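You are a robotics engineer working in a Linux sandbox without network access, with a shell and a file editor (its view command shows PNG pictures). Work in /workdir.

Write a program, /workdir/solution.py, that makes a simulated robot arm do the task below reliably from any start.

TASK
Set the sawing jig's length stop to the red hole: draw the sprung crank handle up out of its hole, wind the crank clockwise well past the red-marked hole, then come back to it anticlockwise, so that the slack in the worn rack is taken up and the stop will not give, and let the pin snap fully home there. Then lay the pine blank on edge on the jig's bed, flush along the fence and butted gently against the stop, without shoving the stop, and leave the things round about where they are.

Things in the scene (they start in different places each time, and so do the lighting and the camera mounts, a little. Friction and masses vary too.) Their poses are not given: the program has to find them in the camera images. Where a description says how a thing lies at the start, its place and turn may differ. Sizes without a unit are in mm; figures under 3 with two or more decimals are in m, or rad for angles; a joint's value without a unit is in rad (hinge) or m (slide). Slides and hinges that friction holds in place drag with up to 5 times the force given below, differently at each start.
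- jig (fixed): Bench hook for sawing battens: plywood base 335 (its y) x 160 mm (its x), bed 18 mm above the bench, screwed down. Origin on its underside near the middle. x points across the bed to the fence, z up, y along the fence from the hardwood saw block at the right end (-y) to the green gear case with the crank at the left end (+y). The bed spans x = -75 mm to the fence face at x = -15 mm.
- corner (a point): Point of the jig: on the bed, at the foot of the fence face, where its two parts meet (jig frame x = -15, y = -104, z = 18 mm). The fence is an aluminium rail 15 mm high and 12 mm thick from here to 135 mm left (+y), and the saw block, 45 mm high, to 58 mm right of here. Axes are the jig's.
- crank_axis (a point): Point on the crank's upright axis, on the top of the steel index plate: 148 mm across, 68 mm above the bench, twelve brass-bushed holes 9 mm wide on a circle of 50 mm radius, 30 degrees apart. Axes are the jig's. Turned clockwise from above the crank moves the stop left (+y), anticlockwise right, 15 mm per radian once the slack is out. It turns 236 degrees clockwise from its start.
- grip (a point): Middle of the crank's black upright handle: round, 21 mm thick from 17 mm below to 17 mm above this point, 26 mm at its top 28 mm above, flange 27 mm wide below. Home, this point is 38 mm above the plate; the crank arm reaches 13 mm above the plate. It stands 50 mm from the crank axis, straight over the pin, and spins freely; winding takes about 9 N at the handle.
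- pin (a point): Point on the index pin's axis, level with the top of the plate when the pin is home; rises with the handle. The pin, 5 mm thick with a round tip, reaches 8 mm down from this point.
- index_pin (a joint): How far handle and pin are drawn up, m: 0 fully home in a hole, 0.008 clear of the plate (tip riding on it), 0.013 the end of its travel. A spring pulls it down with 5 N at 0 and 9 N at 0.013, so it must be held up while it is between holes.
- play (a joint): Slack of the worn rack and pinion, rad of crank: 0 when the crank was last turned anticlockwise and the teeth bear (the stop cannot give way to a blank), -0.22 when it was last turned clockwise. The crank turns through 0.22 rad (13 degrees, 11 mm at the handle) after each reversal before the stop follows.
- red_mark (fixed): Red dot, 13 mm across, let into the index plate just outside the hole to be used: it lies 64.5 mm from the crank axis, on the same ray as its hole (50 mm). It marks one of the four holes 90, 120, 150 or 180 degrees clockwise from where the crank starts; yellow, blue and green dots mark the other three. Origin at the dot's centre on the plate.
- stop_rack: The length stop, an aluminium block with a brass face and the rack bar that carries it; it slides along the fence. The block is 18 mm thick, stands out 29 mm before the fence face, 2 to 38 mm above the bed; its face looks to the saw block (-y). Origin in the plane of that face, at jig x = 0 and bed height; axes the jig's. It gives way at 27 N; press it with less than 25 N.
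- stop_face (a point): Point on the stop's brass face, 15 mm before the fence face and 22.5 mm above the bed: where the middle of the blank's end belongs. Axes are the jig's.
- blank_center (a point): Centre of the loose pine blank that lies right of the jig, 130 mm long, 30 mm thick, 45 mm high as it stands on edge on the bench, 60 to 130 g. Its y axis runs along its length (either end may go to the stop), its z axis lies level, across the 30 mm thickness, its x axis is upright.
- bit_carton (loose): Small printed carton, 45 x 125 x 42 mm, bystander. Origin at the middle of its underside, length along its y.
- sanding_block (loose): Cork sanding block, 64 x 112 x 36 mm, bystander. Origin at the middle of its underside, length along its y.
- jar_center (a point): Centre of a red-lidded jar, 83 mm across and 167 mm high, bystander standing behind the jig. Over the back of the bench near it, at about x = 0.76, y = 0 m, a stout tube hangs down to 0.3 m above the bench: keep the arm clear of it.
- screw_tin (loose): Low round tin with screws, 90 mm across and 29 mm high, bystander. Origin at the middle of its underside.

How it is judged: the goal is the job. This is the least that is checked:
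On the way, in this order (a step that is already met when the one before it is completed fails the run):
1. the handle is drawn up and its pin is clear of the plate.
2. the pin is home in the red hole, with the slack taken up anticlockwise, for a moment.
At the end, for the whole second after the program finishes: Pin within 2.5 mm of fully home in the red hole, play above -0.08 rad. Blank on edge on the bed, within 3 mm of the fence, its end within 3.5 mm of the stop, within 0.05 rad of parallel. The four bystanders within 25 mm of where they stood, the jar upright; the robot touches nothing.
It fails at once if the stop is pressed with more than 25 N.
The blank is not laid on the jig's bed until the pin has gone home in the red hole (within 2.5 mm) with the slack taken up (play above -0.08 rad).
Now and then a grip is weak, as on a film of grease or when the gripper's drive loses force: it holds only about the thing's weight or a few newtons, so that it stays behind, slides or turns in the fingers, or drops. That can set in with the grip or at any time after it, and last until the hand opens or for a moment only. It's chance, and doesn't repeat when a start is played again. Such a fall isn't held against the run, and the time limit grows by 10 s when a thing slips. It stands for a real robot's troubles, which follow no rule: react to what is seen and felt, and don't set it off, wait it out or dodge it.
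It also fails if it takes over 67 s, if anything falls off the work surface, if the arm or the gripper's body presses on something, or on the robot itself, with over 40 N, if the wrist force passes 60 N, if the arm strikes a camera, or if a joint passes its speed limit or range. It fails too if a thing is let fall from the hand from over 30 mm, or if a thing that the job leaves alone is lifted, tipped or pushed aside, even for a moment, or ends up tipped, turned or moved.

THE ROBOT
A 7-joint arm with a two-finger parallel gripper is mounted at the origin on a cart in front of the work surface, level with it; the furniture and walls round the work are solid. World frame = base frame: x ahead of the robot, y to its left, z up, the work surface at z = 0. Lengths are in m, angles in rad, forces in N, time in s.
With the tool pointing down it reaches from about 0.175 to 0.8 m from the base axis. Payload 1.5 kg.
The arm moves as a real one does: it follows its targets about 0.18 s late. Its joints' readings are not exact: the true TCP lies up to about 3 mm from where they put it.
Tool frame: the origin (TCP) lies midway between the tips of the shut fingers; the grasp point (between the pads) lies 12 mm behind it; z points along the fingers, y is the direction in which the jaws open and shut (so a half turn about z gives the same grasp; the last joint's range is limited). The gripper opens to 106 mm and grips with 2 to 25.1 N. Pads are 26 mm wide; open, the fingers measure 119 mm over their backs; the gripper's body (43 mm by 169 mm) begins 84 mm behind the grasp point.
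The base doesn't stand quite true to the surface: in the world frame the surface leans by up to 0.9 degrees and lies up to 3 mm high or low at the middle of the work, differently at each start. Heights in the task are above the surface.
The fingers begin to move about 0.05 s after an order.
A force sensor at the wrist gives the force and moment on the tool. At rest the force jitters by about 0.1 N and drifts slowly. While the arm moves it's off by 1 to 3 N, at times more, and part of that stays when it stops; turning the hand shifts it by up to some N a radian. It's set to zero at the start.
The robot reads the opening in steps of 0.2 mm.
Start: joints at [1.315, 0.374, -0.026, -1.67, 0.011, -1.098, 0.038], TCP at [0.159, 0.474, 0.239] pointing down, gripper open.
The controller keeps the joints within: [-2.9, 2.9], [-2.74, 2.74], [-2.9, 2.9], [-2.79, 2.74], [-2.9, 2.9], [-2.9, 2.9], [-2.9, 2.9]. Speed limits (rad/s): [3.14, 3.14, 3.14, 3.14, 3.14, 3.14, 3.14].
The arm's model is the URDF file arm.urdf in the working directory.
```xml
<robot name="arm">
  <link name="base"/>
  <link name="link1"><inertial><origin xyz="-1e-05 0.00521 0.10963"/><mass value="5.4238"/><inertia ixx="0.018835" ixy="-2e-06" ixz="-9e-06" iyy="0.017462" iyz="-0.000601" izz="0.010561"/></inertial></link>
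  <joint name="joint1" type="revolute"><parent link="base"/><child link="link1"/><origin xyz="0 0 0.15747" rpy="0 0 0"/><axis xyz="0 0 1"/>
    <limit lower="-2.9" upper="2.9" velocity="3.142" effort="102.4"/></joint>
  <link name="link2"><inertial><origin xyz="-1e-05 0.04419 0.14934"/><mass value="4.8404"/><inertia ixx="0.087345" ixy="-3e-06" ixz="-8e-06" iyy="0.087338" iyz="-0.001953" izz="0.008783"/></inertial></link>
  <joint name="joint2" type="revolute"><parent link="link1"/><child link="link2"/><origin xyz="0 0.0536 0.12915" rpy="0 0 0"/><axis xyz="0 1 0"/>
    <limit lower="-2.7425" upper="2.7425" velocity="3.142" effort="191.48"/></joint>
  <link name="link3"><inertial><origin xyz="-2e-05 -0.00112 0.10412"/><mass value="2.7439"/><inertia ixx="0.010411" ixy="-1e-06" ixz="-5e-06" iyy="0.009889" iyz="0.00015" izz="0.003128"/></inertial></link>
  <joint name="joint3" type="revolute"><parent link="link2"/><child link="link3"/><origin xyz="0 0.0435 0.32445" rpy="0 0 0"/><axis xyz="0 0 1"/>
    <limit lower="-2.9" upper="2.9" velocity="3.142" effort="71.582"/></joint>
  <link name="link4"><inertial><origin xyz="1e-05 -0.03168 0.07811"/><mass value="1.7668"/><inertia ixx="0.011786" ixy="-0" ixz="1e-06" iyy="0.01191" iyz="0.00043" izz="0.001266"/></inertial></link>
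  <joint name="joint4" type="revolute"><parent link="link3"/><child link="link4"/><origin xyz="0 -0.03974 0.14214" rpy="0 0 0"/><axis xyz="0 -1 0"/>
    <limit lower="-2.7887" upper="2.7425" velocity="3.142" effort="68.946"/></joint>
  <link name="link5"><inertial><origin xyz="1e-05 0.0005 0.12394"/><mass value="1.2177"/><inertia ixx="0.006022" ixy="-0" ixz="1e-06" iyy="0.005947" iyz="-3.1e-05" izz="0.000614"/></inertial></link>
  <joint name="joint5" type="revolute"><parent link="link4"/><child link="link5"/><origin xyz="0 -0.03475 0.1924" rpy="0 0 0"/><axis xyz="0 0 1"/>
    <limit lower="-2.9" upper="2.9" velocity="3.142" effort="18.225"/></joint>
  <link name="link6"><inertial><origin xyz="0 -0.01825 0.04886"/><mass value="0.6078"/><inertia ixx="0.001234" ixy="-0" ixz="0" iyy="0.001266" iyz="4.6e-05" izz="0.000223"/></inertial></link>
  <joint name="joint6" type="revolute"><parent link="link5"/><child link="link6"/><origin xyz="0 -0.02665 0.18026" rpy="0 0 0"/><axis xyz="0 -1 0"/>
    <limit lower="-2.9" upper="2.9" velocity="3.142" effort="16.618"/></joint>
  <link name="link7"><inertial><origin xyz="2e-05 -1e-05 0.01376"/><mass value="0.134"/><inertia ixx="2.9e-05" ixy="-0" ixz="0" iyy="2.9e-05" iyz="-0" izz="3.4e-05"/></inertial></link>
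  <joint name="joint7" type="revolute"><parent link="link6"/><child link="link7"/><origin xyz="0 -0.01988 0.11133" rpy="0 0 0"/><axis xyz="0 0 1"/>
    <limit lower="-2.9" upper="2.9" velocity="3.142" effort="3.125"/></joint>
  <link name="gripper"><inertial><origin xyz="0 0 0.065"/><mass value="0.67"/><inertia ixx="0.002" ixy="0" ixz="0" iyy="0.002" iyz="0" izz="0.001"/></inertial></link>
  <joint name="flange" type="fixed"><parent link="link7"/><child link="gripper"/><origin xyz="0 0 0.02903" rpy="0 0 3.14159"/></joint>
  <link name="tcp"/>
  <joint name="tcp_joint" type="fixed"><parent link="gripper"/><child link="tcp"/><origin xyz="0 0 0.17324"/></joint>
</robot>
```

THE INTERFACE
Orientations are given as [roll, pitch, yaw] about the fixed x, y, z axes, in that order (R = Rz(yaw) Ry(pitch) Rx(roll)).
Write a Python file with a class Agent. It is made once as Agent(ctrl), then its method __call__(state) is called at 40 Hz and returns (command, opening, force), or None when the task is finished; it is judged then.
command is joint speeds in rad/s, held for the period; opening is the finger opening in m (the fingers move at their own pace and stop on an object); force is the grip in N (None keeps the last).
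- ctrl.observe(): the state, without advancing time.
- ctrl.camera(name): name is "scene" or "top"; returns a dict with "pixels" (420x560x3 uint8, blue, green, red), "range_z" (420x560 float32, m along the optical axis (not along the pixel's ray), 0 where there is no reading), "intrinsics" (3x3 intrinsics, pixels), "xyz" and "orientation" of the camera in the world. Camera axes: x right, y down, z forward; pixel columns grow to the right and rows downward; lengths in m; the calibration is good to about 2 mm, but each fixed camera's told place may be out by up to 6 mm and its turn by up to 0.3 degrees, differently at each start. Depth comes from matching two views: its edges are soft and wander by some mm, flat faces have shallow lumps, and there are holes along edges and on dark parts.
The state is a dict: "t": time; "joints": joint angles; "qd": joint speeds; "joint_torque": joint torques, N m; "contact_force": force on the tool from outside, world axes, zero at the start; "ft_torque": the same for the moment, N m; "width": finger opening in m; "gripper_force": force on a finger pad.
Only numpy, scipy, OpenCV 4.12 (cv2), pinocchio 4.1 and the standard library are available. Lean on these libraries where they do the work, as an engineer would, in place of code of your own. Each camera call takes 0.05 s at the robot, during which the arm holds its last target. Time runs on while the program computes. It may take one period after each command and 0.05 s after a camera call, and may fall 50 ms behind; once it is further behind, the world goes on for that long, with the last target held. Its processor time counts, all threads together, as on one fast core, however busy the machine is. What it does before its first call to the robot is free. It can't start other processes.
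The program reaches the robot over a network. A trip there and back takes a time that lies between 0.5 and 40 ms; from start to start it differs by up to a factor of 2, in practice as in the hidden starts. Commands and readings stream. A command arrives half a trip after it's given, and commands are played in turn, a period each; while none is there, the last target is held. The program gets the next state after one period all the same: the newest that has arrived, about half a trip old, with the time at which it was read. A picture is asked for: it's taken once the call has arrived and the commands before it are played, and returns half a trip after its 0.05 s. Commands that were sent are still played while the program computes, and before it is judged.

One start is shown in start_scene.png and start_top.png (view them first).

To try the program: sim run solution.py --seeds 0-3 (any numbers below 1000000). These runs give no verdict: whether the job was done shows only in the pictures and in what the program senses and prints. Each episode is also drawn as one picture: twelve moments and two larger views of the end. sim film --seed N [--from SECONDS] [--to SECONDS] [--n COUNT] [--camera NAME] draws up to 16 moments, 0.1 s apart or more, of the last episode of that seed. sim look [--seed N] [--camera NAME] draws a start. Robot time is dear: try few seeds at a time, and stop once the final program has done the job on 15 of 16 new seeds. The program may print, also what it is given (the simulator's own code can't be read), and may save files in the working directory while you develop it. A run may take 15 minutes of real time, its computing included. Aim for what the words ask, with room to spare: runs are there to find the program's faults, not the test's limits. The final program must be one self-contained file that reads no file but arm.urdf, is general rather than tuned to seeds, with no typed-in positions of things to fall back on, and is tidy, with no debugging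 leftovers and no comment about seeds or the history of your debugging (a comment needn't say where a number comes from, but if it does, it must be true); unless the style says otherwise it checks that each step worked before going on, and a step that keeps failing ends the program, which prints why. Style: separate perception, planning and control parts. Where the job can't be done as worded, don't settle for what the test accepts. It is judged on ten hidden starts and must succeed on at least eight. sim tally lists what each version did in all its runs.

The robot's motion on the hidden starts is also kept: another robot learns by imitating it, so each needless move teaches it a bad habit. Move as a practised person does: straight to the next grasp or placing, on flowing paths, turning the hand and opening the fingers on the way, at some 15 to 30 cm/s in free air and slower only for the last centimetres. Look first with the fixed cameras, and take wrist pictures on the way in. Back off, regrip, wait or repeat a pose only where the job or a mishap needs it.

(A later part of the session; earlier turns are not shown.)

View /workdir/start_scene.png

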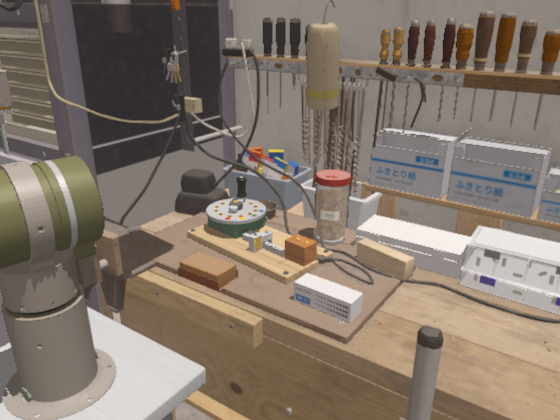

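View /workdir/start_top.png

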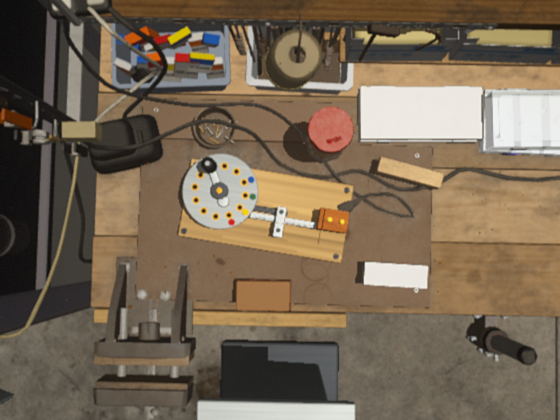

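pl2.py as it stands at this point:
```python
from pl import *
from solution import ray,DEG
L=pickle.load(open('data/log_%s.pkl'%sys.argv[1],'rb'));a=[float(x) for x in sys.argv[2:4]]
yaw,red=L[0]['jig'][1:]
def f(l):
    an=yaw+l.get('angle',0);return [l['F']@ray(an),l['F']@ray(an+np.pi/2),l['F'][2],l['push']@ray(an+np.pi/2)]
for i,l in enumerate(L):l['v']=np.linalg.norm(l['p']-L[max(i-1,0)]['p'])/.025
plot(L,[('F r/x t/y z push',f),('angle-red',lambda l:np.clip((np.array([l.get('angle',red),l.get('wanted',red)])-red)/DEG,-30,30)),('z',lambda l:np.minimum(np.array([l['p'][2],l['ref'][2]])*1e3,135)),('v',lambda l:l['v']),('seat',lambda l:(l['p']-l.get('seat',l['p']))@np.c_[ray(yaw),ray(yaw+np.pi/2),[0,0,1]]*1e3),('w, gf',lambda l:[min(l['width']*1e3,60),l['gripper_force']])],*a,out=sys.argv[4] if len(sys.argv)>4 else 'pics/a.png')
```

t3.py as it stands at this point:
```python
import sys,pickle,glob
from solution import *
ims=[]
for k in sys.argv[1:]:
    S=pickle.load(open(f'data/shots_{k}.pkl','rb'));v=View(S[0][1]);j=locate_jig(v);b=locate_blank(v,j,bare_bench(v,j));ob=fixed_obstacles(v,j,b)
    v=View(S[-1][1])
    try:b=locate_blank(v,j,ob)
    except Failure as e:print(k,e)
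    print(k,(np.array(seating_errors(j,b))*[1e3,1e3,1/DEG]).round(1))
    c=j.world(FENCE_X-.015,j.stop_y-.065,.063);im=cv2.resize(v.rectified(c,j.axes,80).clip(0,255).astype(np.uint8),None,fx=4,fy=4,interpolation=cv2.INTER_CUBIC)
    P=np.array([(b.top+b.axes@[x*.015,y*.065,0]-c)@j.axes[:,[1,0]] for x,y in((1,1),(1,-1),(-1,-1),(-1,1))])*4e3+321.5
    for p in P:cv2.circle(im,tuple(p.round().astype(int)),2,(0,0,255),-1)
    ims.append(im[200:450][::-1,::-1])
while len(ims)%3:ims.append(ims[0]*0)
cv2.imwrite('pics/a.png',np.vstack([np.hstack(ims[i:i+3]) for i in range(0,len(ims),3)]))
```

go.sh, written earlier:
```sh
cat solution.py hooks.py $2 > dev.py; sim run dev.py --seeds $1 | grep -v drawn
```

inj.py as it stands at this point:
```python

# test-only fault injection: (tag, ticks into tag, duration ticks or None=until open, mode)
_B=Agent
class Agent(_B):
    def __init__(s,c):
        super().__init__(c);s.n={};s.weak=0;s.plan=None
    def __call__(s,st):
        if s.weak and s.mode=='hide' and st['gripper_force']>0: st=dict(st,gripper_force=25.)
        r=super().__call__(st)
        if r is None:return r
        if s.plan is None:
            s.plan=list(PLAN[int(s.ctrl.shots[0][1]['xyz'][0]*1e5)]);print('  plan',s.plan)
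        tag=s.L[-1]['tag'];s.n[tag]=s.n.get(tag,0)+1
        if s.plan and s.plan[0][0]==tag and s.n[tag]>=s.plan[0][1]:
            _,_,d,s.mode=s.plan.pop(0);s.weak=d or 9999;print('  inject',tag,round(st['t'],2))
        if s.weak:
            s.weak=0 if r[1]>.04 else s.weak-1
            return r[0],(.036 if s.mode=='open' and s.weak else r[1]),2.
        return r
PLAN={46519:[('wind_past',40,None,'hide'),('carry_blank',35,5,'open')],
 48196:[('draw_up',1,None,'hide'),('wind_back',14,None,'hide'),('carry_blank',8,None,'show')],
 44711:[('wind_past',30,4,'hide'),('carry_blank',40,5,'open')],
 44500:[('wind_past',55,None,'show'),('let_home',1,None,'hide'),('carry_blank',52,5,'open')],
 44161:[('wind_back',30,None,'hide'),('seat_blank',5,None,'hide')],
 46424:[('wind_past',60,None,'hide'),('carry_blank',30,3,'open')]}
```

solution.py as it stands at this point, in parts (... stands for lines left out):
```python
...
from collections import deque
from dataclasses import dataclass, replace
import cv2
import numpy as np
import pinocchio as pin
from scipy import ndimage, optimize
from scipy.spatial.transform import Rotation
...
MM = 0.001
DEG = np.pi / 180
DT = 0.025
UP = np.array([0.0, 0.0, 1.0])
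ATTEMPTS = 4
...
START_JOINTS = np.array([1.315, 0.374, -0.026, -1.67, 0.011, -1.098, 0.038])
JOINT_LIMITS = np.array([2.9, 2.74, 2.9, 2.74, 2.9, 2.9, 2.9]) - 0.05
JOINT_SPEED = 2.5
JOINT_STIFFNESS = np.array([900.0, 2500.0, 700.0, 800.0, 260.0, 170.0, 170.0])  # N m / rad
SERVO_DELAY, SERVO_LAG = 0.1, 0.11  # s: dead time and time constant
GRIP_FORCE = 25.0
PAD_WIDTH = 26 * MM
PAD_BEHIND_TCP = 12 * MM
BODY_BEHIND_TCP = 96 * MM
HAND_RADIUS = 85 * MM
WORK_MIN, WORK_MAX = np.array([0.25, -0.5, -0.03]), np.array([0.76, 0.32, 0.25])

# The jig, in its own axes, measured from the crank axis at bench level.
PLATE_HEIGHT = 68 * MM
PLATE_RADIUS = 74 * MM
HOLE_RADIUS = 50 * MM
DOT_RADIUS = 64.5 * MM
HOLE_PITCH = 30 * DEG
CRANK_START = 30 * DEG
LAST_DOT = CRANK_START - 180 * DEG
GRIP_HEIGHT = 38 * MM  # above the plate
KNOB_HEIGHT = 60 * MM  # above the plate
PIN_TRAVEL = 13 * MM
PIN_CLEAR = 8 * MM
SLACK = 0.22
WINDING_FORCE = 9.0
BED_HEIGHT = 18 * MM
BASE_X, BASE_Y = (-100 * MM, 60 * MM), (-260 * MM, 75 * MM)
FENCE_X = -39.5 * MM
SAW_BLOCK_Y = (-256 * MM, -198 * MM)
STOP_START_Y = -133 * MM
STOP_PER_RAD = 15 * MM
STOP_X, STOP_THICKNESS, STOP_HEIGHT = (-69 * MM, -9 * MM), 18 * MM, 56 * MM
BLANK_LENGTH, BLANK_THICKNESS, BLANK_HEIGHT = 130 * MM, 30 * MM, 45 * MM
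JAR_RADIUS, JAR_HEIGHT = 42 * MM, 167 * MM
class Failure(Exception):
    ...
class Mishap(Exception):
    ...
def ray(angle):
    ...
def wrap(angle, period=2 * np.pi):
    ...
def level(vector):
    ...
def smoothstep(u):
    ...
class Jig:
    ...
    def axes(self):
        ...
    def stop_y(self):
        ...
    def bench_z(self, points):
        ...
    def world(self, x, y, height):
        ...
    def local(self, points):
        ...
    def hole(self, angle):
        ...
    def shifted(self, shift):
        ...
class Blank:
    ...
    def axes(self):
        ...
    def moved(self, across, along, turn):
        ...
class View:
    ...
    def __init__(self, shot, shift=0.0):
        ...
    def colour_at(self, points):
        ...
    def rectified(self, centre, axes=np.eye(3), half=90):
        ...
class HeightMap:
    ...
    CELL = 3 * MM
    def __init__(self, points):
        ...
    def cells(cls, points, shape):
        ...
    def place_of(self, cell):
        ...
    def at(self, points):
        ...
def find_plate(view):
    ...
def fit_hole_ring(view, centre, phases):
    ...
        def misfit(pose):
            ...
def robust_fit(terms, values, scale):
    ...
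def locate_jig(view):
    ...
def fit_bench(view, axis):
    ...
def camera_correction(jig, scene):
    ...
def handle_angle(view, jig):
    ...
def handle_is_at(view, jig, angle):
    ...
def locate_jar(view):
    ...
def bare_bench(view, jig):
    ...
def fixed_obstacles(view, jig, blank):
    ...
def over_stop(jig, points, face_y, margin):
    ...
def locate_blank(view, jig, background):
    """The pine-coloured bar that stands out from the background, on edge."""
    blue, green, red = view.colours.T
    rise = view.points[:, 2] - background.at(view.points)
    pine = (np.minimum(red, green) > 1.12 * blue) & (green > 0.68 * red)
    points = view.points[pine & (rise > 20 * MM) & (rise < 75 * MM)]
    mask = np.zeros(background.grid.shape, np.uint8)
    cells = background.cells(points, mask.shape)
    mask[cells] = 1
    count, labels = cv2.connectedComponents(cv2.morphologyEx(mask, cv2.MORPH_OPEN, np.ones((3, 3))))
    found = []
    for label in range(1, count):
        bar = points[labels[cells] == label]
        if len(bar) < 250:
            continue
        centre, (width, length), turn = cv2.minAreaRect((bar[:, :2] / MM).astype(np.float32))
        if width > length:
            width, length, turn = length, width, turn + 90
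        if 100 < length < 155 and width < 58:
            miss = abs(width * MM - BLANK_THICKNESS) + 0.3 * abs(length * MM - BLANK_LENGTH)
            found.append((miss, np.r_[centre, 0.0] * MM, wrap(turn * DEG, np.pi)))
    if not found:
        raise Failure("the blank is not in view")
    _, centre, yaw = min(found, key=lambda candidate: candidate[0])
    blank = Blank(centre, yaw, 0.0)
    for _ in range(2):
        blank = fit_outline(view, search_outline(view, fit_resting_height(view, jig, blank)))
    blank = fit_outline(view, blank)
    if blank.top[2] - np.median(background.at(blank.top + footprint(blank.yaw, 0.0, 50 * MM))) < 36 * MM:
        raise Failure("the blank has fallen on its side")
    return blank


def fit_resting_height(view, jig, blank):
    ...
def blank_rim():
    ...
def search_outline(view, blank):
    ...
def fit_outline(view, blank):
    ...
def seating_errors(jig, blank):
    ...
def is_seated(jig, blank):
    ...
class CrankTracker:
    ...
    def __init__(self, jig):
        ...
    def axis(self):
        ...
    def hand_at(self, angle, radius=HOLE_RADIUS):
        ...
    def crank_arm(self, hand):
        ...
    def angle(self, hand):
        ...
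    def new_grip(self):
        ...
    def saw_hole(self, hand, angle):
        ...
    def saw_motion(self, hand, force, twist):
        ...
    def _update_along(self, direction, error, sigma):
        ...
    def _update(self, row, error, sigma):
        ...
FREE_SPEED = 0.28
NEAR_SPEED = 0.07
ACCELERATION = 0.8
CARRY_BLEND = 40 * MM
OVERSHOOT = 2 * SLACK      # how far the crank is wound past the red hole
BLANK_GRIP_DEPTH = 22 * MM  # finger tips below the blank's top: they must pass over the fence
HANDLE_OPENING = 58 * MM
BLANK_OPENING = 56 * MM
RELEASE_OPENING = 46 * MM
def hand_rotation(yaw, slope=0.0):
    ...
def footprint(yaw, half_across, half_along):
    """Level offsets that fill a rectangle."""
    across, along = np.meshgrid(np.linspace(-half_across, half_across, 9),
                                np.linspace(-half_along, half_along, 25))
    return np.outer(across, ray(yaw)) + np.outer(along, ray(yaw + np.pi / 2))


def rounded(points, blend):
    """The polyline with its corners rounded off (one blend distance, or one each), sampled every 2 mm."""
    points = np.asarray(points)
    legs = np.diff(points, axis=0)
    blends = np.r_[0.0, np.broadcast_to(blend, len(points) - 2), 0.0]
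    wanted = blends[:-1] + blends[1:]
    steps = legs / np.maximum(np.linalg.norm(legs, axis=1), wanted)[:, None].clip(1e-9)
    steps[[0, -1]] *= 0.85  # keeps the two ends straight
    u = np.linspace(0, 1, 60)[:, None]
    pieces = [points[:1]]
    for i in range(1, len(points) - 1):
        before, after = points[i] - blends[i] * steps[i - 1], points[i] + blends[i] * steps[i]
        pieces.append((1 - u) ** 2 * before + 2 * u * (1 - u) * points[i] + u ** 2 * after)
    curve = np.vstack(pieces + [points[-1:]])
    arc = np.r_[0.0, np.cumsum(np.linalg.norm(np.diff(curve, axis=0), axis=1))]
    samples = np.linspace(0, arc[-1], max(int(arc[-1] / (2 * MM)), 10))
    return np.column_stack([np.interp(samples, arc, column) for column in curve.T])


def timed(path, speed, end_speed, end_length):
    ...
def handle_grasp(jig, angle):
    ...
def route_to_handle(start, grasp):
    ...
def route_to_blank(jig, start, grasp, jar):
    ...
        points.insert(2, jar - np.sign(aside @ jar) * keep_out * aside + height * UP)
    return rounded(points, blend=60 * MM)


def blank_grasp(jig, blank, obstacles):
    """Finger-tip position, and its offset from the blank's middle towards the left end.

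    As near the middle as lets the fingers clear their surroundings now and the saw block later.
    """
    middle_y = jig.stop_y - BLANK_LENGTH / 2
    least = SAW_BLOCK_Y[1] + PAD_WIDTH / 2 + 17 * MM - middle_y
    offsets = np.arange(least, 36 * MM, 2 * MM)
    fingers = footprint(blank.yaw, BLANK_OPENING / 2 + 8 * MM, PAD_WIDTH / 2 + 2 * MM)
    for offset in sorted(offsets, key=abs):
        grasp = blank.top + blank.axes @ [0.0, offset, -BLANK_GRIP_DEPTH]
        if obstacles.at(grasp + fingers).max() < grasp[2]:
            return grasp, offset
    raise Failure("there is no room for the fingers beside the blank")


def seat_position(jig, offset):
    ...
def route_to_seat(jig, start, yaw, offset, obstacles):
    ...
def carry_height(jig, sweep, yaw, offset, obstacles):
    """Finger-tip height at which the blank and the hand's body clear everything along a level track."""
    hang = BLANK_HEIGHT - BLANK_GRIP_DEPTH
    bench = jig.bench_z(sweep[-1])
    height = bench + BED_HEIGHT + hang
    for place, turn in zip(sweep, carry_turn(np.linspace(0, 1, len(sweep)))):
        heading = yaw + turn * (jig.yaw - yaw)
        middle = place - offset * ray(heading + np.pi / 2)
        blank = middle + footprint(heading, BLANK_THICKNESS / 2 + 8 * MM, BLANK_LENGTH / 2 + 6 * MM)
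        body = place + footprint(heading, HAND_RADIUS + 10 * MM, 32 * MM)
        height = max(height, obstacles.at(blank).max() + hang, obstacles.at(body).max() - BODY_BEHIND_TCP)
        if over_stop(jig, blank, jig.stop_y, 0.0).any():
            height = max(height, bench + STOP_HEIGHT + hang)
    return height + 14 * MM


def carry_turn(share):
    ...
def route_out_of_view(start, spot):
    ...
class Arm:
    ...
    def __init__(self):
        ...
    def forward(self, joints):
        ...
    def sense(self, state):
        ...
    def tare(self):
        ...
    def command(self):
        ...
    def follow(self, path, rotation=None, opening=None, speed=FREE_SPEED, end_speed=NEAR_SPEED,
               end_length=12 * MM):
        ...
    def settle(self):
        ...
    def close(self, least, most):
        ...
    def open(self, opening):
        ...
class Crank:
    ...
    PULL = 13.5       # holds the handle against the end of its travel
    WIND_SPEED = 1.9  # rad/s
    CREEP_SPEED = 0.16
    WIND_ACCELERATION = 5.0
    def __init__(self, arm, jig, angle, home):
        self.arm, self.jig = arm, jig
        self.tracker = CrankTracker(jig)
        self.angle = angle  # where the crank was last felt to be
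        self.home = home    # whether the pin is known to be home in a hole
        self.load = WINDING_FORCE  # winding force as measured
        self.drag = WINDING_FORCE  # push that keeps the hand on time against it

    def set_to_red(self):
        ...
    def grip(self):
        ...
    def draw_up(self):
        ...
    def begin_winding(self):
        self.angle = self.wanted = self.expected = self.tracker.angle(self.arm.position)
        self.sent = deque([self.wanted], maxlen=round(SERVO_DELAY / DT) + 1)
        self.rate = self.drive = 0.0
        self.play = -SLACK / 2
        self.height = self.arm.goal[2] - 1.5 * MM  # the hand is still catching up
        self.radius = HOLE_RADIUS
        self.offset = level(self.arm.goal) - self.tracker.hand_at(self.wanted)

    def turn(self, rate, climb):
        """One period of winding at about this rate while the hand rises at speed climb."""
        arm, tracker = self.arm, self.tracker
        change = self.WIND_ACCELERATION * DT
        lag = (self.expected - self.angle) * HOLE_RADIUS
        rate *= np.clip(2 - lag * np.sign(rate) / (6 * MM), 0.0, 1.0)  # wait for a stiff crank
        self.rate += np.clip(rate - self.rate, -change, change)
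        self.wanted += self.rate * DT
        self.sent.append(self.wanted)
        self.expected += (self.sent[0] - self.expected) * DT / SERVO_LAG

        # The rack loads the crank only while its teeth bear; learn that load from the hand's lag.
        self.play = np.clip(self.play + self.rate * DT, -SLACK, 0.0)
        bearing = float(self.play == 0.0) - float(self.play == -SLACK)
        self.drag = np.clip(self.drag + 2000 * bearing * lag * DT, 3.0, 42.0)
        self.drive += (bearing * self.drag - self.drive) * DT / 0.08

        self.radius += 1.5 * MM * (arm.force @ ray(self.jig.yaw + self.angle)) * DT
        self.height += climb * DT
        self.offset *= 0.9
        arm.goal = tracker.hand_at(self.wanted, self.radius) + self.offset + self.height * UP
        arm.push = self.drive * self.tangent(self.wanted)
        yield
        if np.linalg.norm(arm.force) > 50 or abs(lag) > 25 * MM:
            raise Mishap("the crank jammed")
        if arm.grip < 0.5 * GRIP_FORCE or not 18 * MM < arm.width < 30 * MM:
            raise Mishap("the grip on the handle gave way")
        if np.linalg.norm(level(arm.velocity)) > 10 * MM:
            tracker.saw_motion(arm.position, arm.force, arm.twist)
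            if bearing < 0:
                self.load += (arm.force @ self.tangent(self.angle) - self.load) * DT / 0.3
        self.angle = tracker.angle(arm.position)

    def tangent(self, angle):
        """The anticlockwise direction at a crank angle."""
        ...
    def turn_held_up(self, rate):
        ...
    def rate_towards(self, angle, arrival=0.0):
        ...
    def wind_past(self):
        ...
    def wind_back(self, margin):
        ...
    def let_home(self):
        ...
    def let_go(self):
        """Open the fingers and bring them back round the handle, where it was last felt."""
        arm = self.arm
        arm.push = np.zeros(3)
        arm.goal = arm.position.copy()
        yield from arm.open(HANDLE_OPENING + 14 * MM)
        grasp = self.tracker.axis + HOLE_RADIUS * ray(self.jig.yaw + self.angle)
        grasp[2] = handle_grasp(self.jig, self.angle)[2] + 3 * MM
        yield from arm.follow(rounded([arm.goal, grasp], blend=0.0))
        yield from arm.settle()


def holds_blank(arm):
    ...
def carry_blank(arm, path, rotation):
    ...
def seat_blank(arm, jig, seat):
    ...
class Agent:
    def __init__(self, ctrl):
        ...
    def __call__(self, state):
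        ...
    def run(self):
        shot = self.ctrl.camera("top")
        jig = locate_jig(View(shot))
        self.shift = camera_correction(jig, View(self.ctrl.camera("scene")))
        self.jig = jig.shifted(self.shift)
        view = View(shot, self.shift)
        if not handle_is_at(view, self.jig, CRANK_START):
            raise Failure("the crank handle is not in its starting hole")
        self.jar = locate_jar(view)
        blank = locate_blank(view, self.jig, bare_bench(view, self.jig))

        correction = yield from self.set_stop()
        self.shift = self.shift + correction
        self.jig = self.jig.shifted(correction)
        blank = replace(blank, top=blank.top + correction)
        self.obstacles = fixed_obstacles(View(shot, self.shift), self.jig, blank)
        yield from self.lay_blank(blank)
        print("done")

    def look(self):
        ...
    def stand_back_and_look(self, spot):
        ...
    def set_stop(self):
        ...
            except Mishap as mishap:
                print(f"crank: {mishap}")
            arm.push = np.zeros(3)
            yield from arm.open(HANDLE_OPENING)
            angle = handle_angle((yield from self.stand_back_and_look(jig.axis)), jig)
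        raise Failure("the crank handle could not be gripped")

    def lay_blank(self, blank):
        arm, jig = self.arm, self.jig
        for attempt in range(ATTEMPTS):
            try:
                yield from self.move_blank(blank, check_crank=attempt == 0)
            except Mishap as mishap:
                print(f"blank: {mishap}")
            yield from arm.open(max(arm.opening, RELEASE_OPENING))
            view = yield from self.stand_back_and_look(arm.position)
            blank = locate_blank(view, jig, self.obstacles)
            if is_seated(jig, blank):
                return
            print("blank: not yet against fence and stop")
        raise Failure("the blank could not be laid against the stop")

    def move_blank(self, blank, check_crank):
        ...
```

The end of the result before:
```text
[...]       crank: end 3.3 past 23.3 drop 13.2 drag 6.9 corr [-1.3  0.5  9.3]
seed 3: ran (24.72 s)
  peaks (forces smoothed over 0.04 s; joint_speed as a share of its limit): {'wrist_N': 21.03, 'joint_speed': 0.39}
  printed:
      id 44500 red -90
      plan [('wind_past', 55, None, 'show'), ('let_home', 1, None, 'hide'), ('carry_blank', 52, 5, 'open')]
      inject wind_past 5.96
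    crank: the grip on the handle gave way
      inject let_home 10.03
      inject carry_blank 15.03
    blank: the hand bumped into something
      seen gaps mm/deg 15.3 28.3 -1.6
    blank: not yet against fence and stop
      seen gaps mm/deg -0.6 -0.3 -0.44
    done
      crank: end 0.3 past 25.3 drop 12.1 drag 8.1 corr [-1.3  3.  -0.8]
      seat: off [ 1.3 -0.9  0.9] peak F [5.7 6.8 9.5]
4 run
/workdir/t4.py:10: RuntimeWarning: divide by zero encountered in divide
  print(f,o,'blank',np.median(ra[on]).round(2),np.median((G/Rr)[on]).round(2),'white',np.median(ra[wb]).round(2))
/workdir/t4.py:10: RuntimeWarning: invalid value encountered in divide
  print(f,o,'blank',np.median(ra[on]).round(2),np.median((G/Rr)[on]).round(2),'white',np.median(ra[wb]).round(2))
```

```bash
cd /workdir; ls -t pics | head -6; python3 pl2.py 44711 3 12 pics/a.png; python3 pl2.py 46519 3 30 pics/b.png; python3 pl2.py 44500 9 30 pics/c.png; cp $(ls -t pics/film_*_2.png | head -1) pics/d.png
```

View /workdir/pics/a.png

View /workdir/pics/b.png

View /workdir/pics/c.png

View /workdir/pics/d.png

```text
film_32_3.png
film_32_2.png
film_32_1.png
film_32_0.png
a.png
b.png
```

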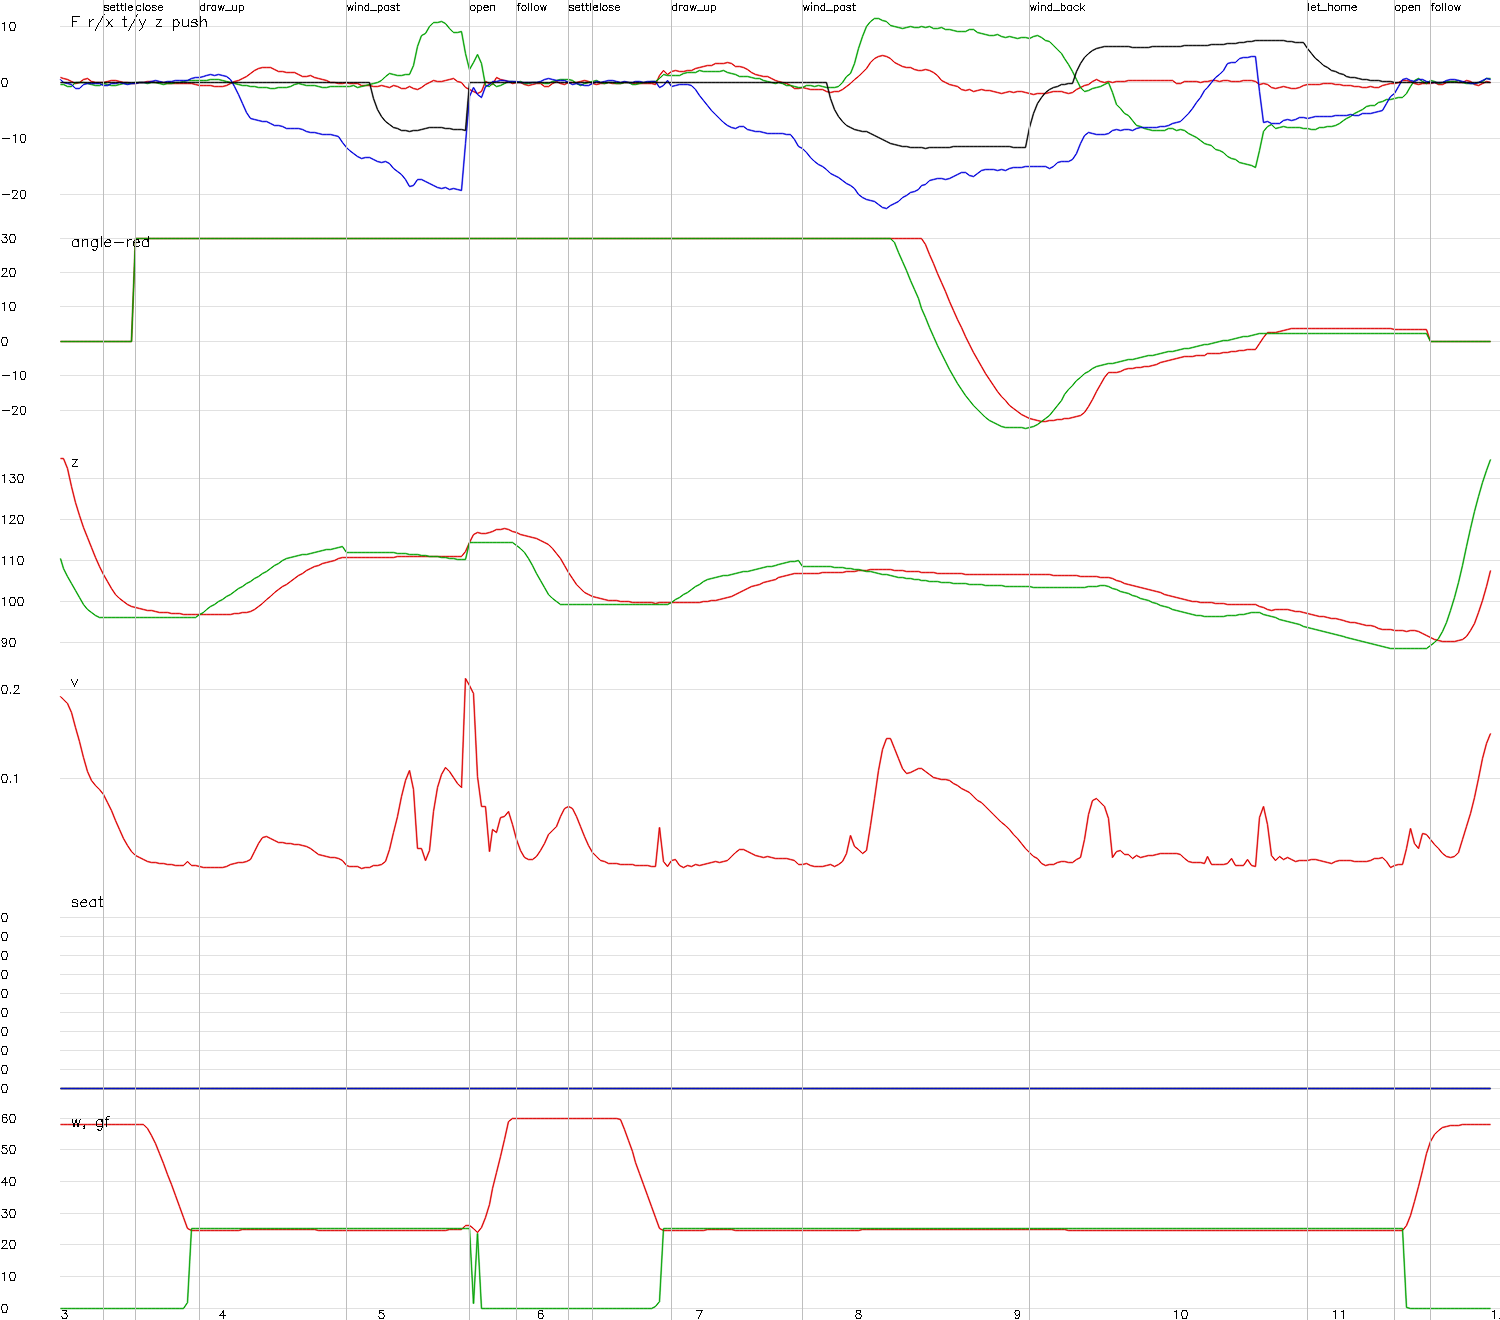

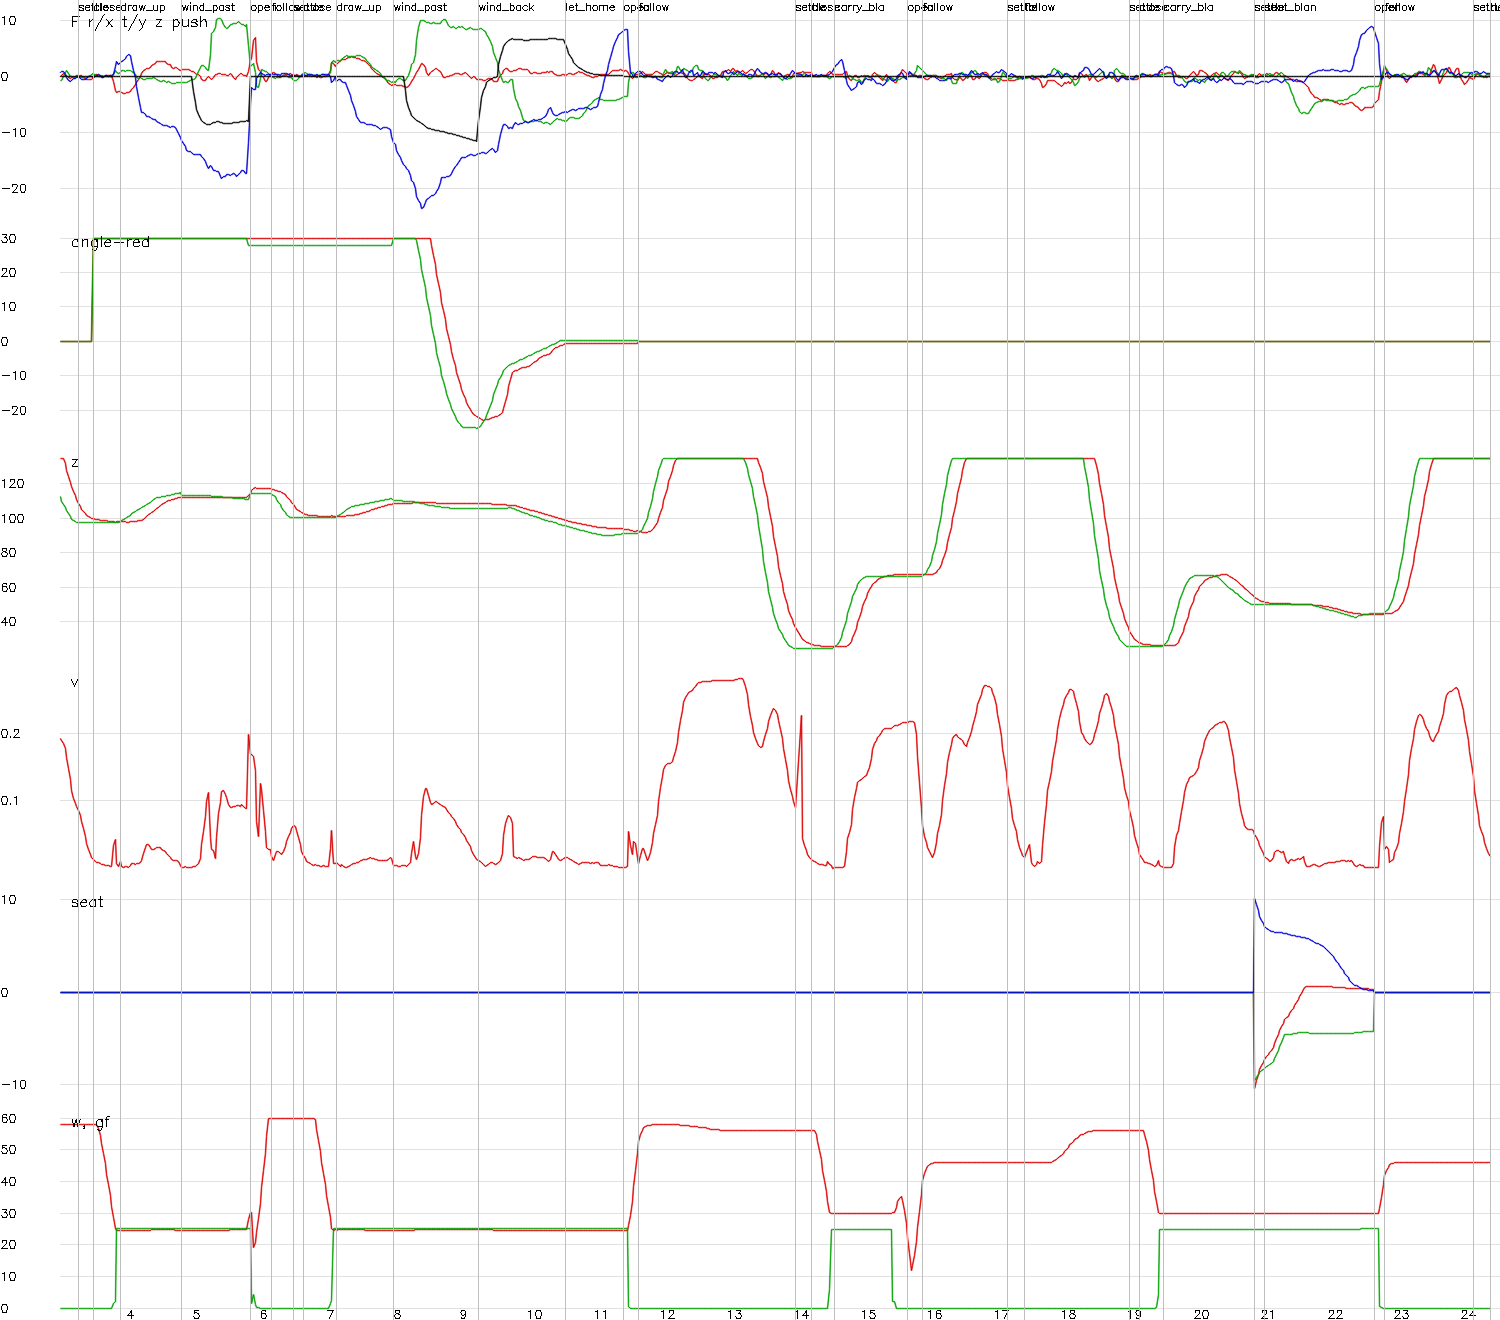

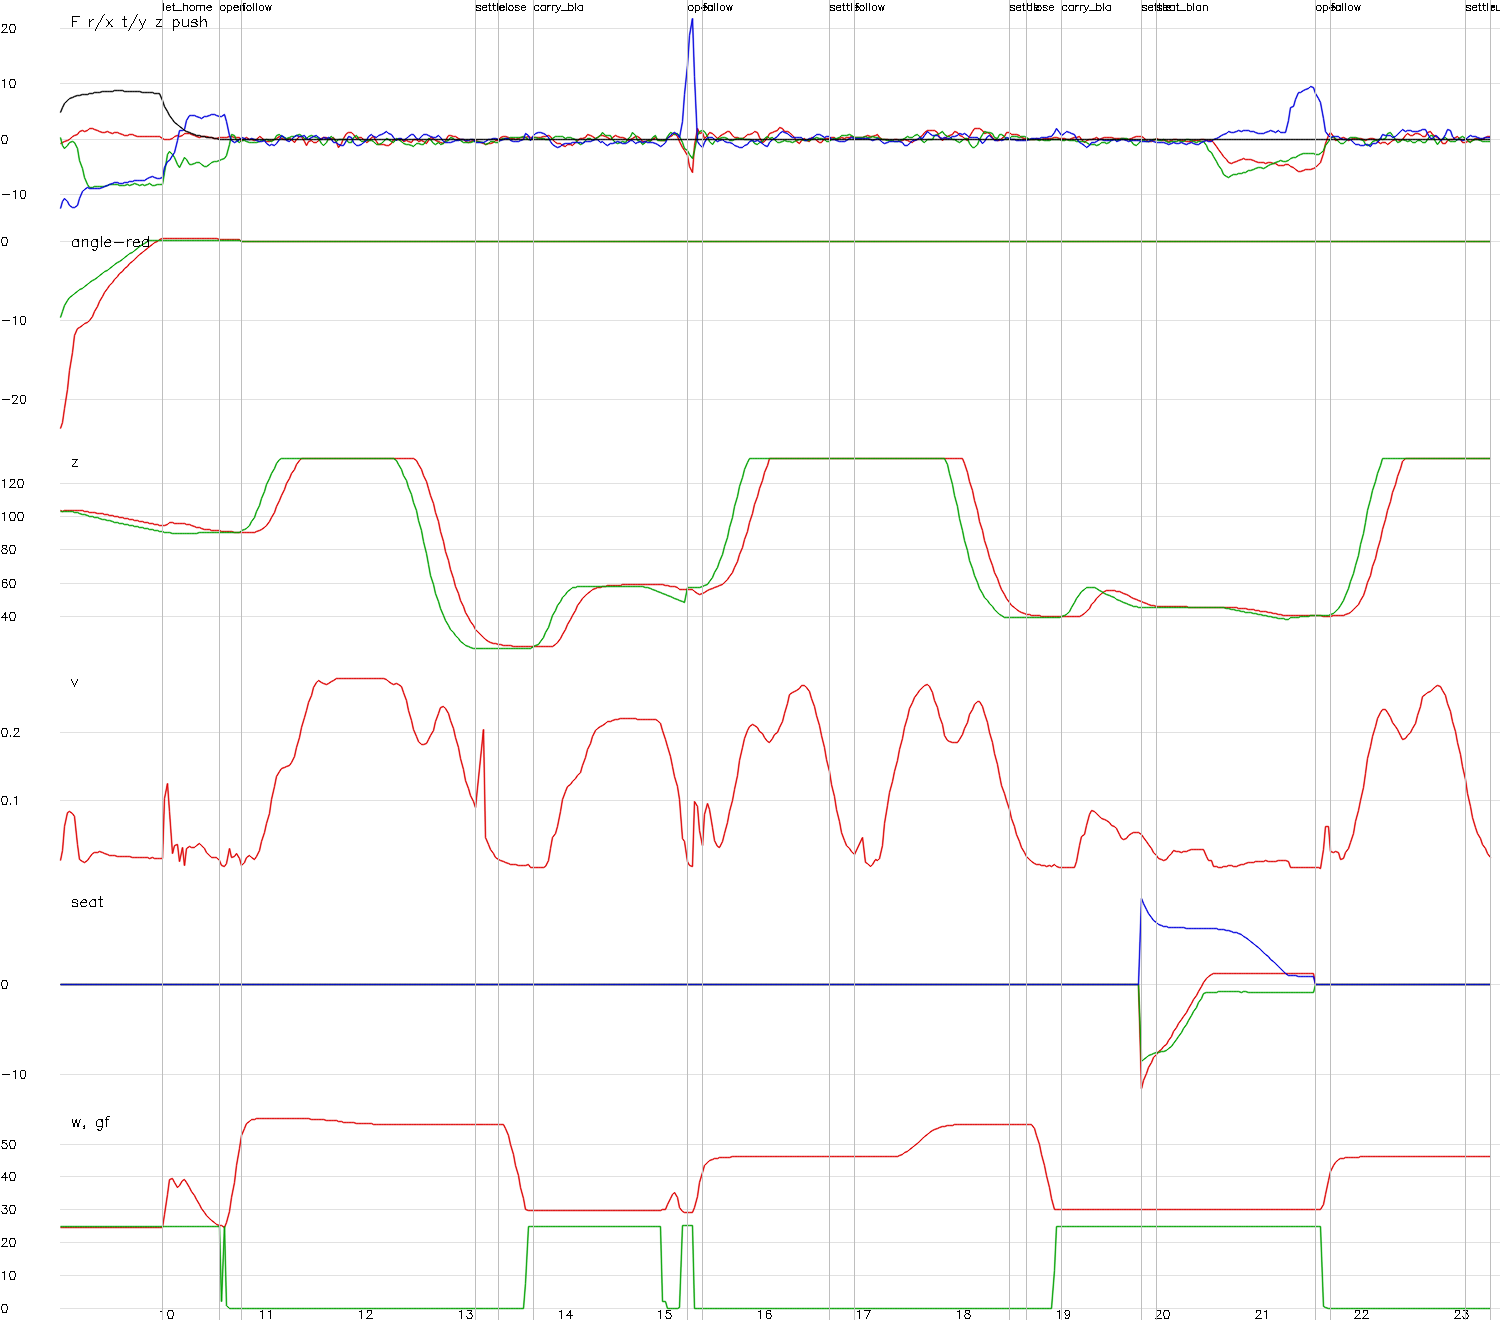

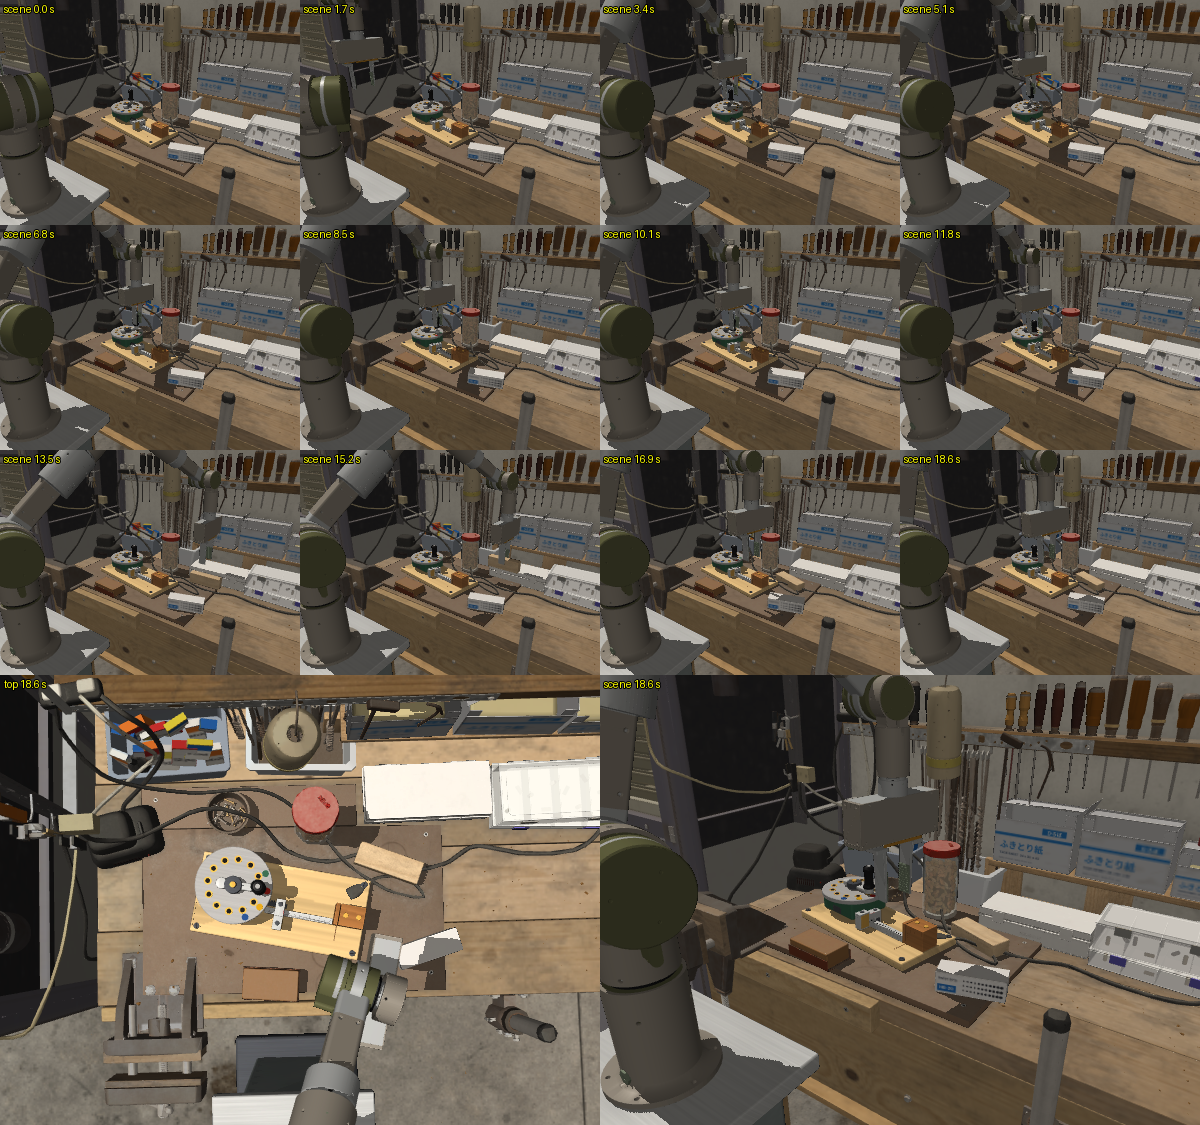

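```bash
cd /workdir; python3 t3.py 46519 48196 44500; python3 - <<'E'
s=open('solution.py').read()
def R(a,b,n=1):
    global s
    assert s.count(a)>=1,a
    s=s.replace(a,b)
R('''        self.rate = self.drive = 0.0
''','''        self.rate = self.drive = 0.0
''')
R('''        self.load = WINDING_FORCE''','''        self.recent_angles = deque([angle], maxlen=3)
        self.load = WINDING_FORCE''')
R('''        self.angle = tracker.angle(arm.position)

    def tangent''','''        self.angle = tracker.angle(arm.position)
        self.recent_angles.append(self.angle)

    def tangent''')
R('''        """Open the fingers and bring them back round the handle, where it was last felt."""
        arm = self.arm
''','''        """Open the fingers and bring them back round the handle."""
        arm = self.arm
        self.angle = self.recent_angles[0]  # a hand that loses its load springs on ahead
''')
R('''    if blank.top[2] - np.median(background.at(blank.top + footprint(blank.yaw, 0.0, 50 * MM))) < 36 * MM:
''','''    ground = np.percentile(background.at(blank.top + footprint(blank.yaw, 0.0, 55 * MM)), 20)
    if blank.top[2] - ground < (BLANK_HEIGHT + BLANK_THICKNESS) / 2 - 2 * MM:
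''')
R('''    for offset in sorted(offsets, key=abs):''','''    body = body_footprint(blank.yaw)
    for offset in sorted(offsets, key=abs):''')
R("if obstacles.at(grasp + fingers).max() < grasp[2]:","if max(obstacles.at(grasp + fingers).max(), obstacles.at(grasp + body).max() - BODY_BEHIND_TCP) < grasp[2]:")
R("no room for the fingers beside","no room for the hand at")
R("body = place + footprint(heading, HAND_RADIUS + 10 * MM, 32 * MM)","body = place + body_footprint(heading)")
R('''def rounded(''','''def body_footprint(yaw):
    return footprint(yaw, HAND_RADIUS + 10 * MM, HAND_THICKNESS / 2 + 10 * MM)


def rounded(''')
R("HAND_RADIUS = 85 * MM\n","HAND_RADIUS, HAND_THICKNESS = 85 * MM, 43 * MM\n")
R("As near the middle as lets the fingers clear their","As near the middle as lets the hand clear its")
R('''        yield from self.lay_blank(blank)
        print("done")
''','''        blank = yield from self.lay_blank(blank)
        fence, stop, skew = seating_errors(self.jig, blank)
        print(f"done: blank seen {fence / MM:.1f} mm from the fence, {stop / MM:.1f} mm from the stop, "
              f"{abs(skew):.3f} rad off parallel")
''')
R('''            if is_seated(jig, blank):
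                return
''','''            if is_seated(jig, blank):
                return blank
''')
R('''    def lay_blank(self, blank):
''','''    def lay_blank(self, blank):
        """Returns the blank as seen in its seat."""
''')
open('solution.py','w').write(s)
s=open('inj.py').read()
s=s.replace("46424:[('wind_past',60,None,'hide'),('carry_blank',30,3,'open')]","46424:[('wind_past',60,None,'hide'),('carry_blank',30,2,'open')],45612:[('wind_past',50,7,'open'),('carry_blank',45,5,'open')]")
open('inj.py','w').write(s)
E
bash go.sh 5-7 inj.py
```

View /workdir/pics/a.png

```text
46519 [ 2.1 -0.1 -0.5]
48196 [-0.4  0.8  0.1]
44500 [-0.6 -0.3 -0.4]
seed 5: ran (30.59 s)
  peaks (forces smoothed over 0.04 s; joint_speed as a share of its limit): {'wrist_N': 21.86, 'joint_speed': 0.36}
  printed:
      id 44161 red -120
      plan [('wind_back', 30, None, 'hide'), ('seat_blank', 5, None, 'hide')]
      inject wind_back 7.48
    crank: the grip on the handle gave way
    blank: the grip on the blank gave way
      seen gaps mm/deg -6.3 275.9 -11.72
    blank: not yet against fence and stop
      inject seat_blank 25.78
      seen gaps mm/deg -0.2 1.3 0.08
      seen gaps mm/deg -0.2 1.3 0.08
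    done: blank seen -0.2 mm from the fence, 1.3 mm from the stop, 0.001 rad off parallel
      crank: end 4.1 past 22.8 drop 14.7 drag 9.7 corr [-0.6  1.7 -0.2]
      seat: off [ 2.7  2.6 -2.2] peak F [4.3 4.2 4.8]
seed 6: ran (18.91 s)
  peaks (forces smoothed over 0.04 s; joint_speed as a share of its limit): {'wrist_N': 20.82, 'joint_speed': 0.35}
  printed:
      id 46424 red -120
      plan [('wind_past', 60, None, 'hide'), ('carry_blank', 30, 2, 'open')]
      inject wind_past 6.11
    crank: the grip on the handle gave way
      inject carry_blank 15.88
    blank: the blank slipped out of the fingers
    stopped: the blank has fallen on its side
      crank: end -0.1 past 24.2 drop 14.0 drag 7.8 corr [-2.1  1.  -1. ]
seed 7: ran (30.1 s, 0.06 s of it while the program computed)
  peaks (forces smoothed over 0.04 s; joint_speed as a share of its limit): {'wrist_N': 21.94, 'joint_speed': 0.32}
  printed:
      id 45612 red -120
      plan [('wind_past', 50, 7, 'open'), ('carry_blank', 45, 5, 'open')]
      inject wind_past 5.97
    crank: the grip on the handle gave way
      inject carry_blank 16.34
    blank: the hand bumped into something
      seen gaps mm/deg -46.5 282.5 -2.18
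    blank: not yet against fence and stop
      seen gaps mm/deg -0.6 -0.6 -0.06
      seen gaps mm/deg -0.6 -0.6 -0.06
    done: blank seen -0.6 mm from the fence, -0.6 mm from the stop, 0.001 rad off parallel
      crank: end 0.2 past 23.0 drop 13.9 drag 6.9 corr [-1.4  2.9 -1.4]
      seat: off [0.4 0.3 1.1] peak F [ 6.2  6.2 11.3]
3 run
```

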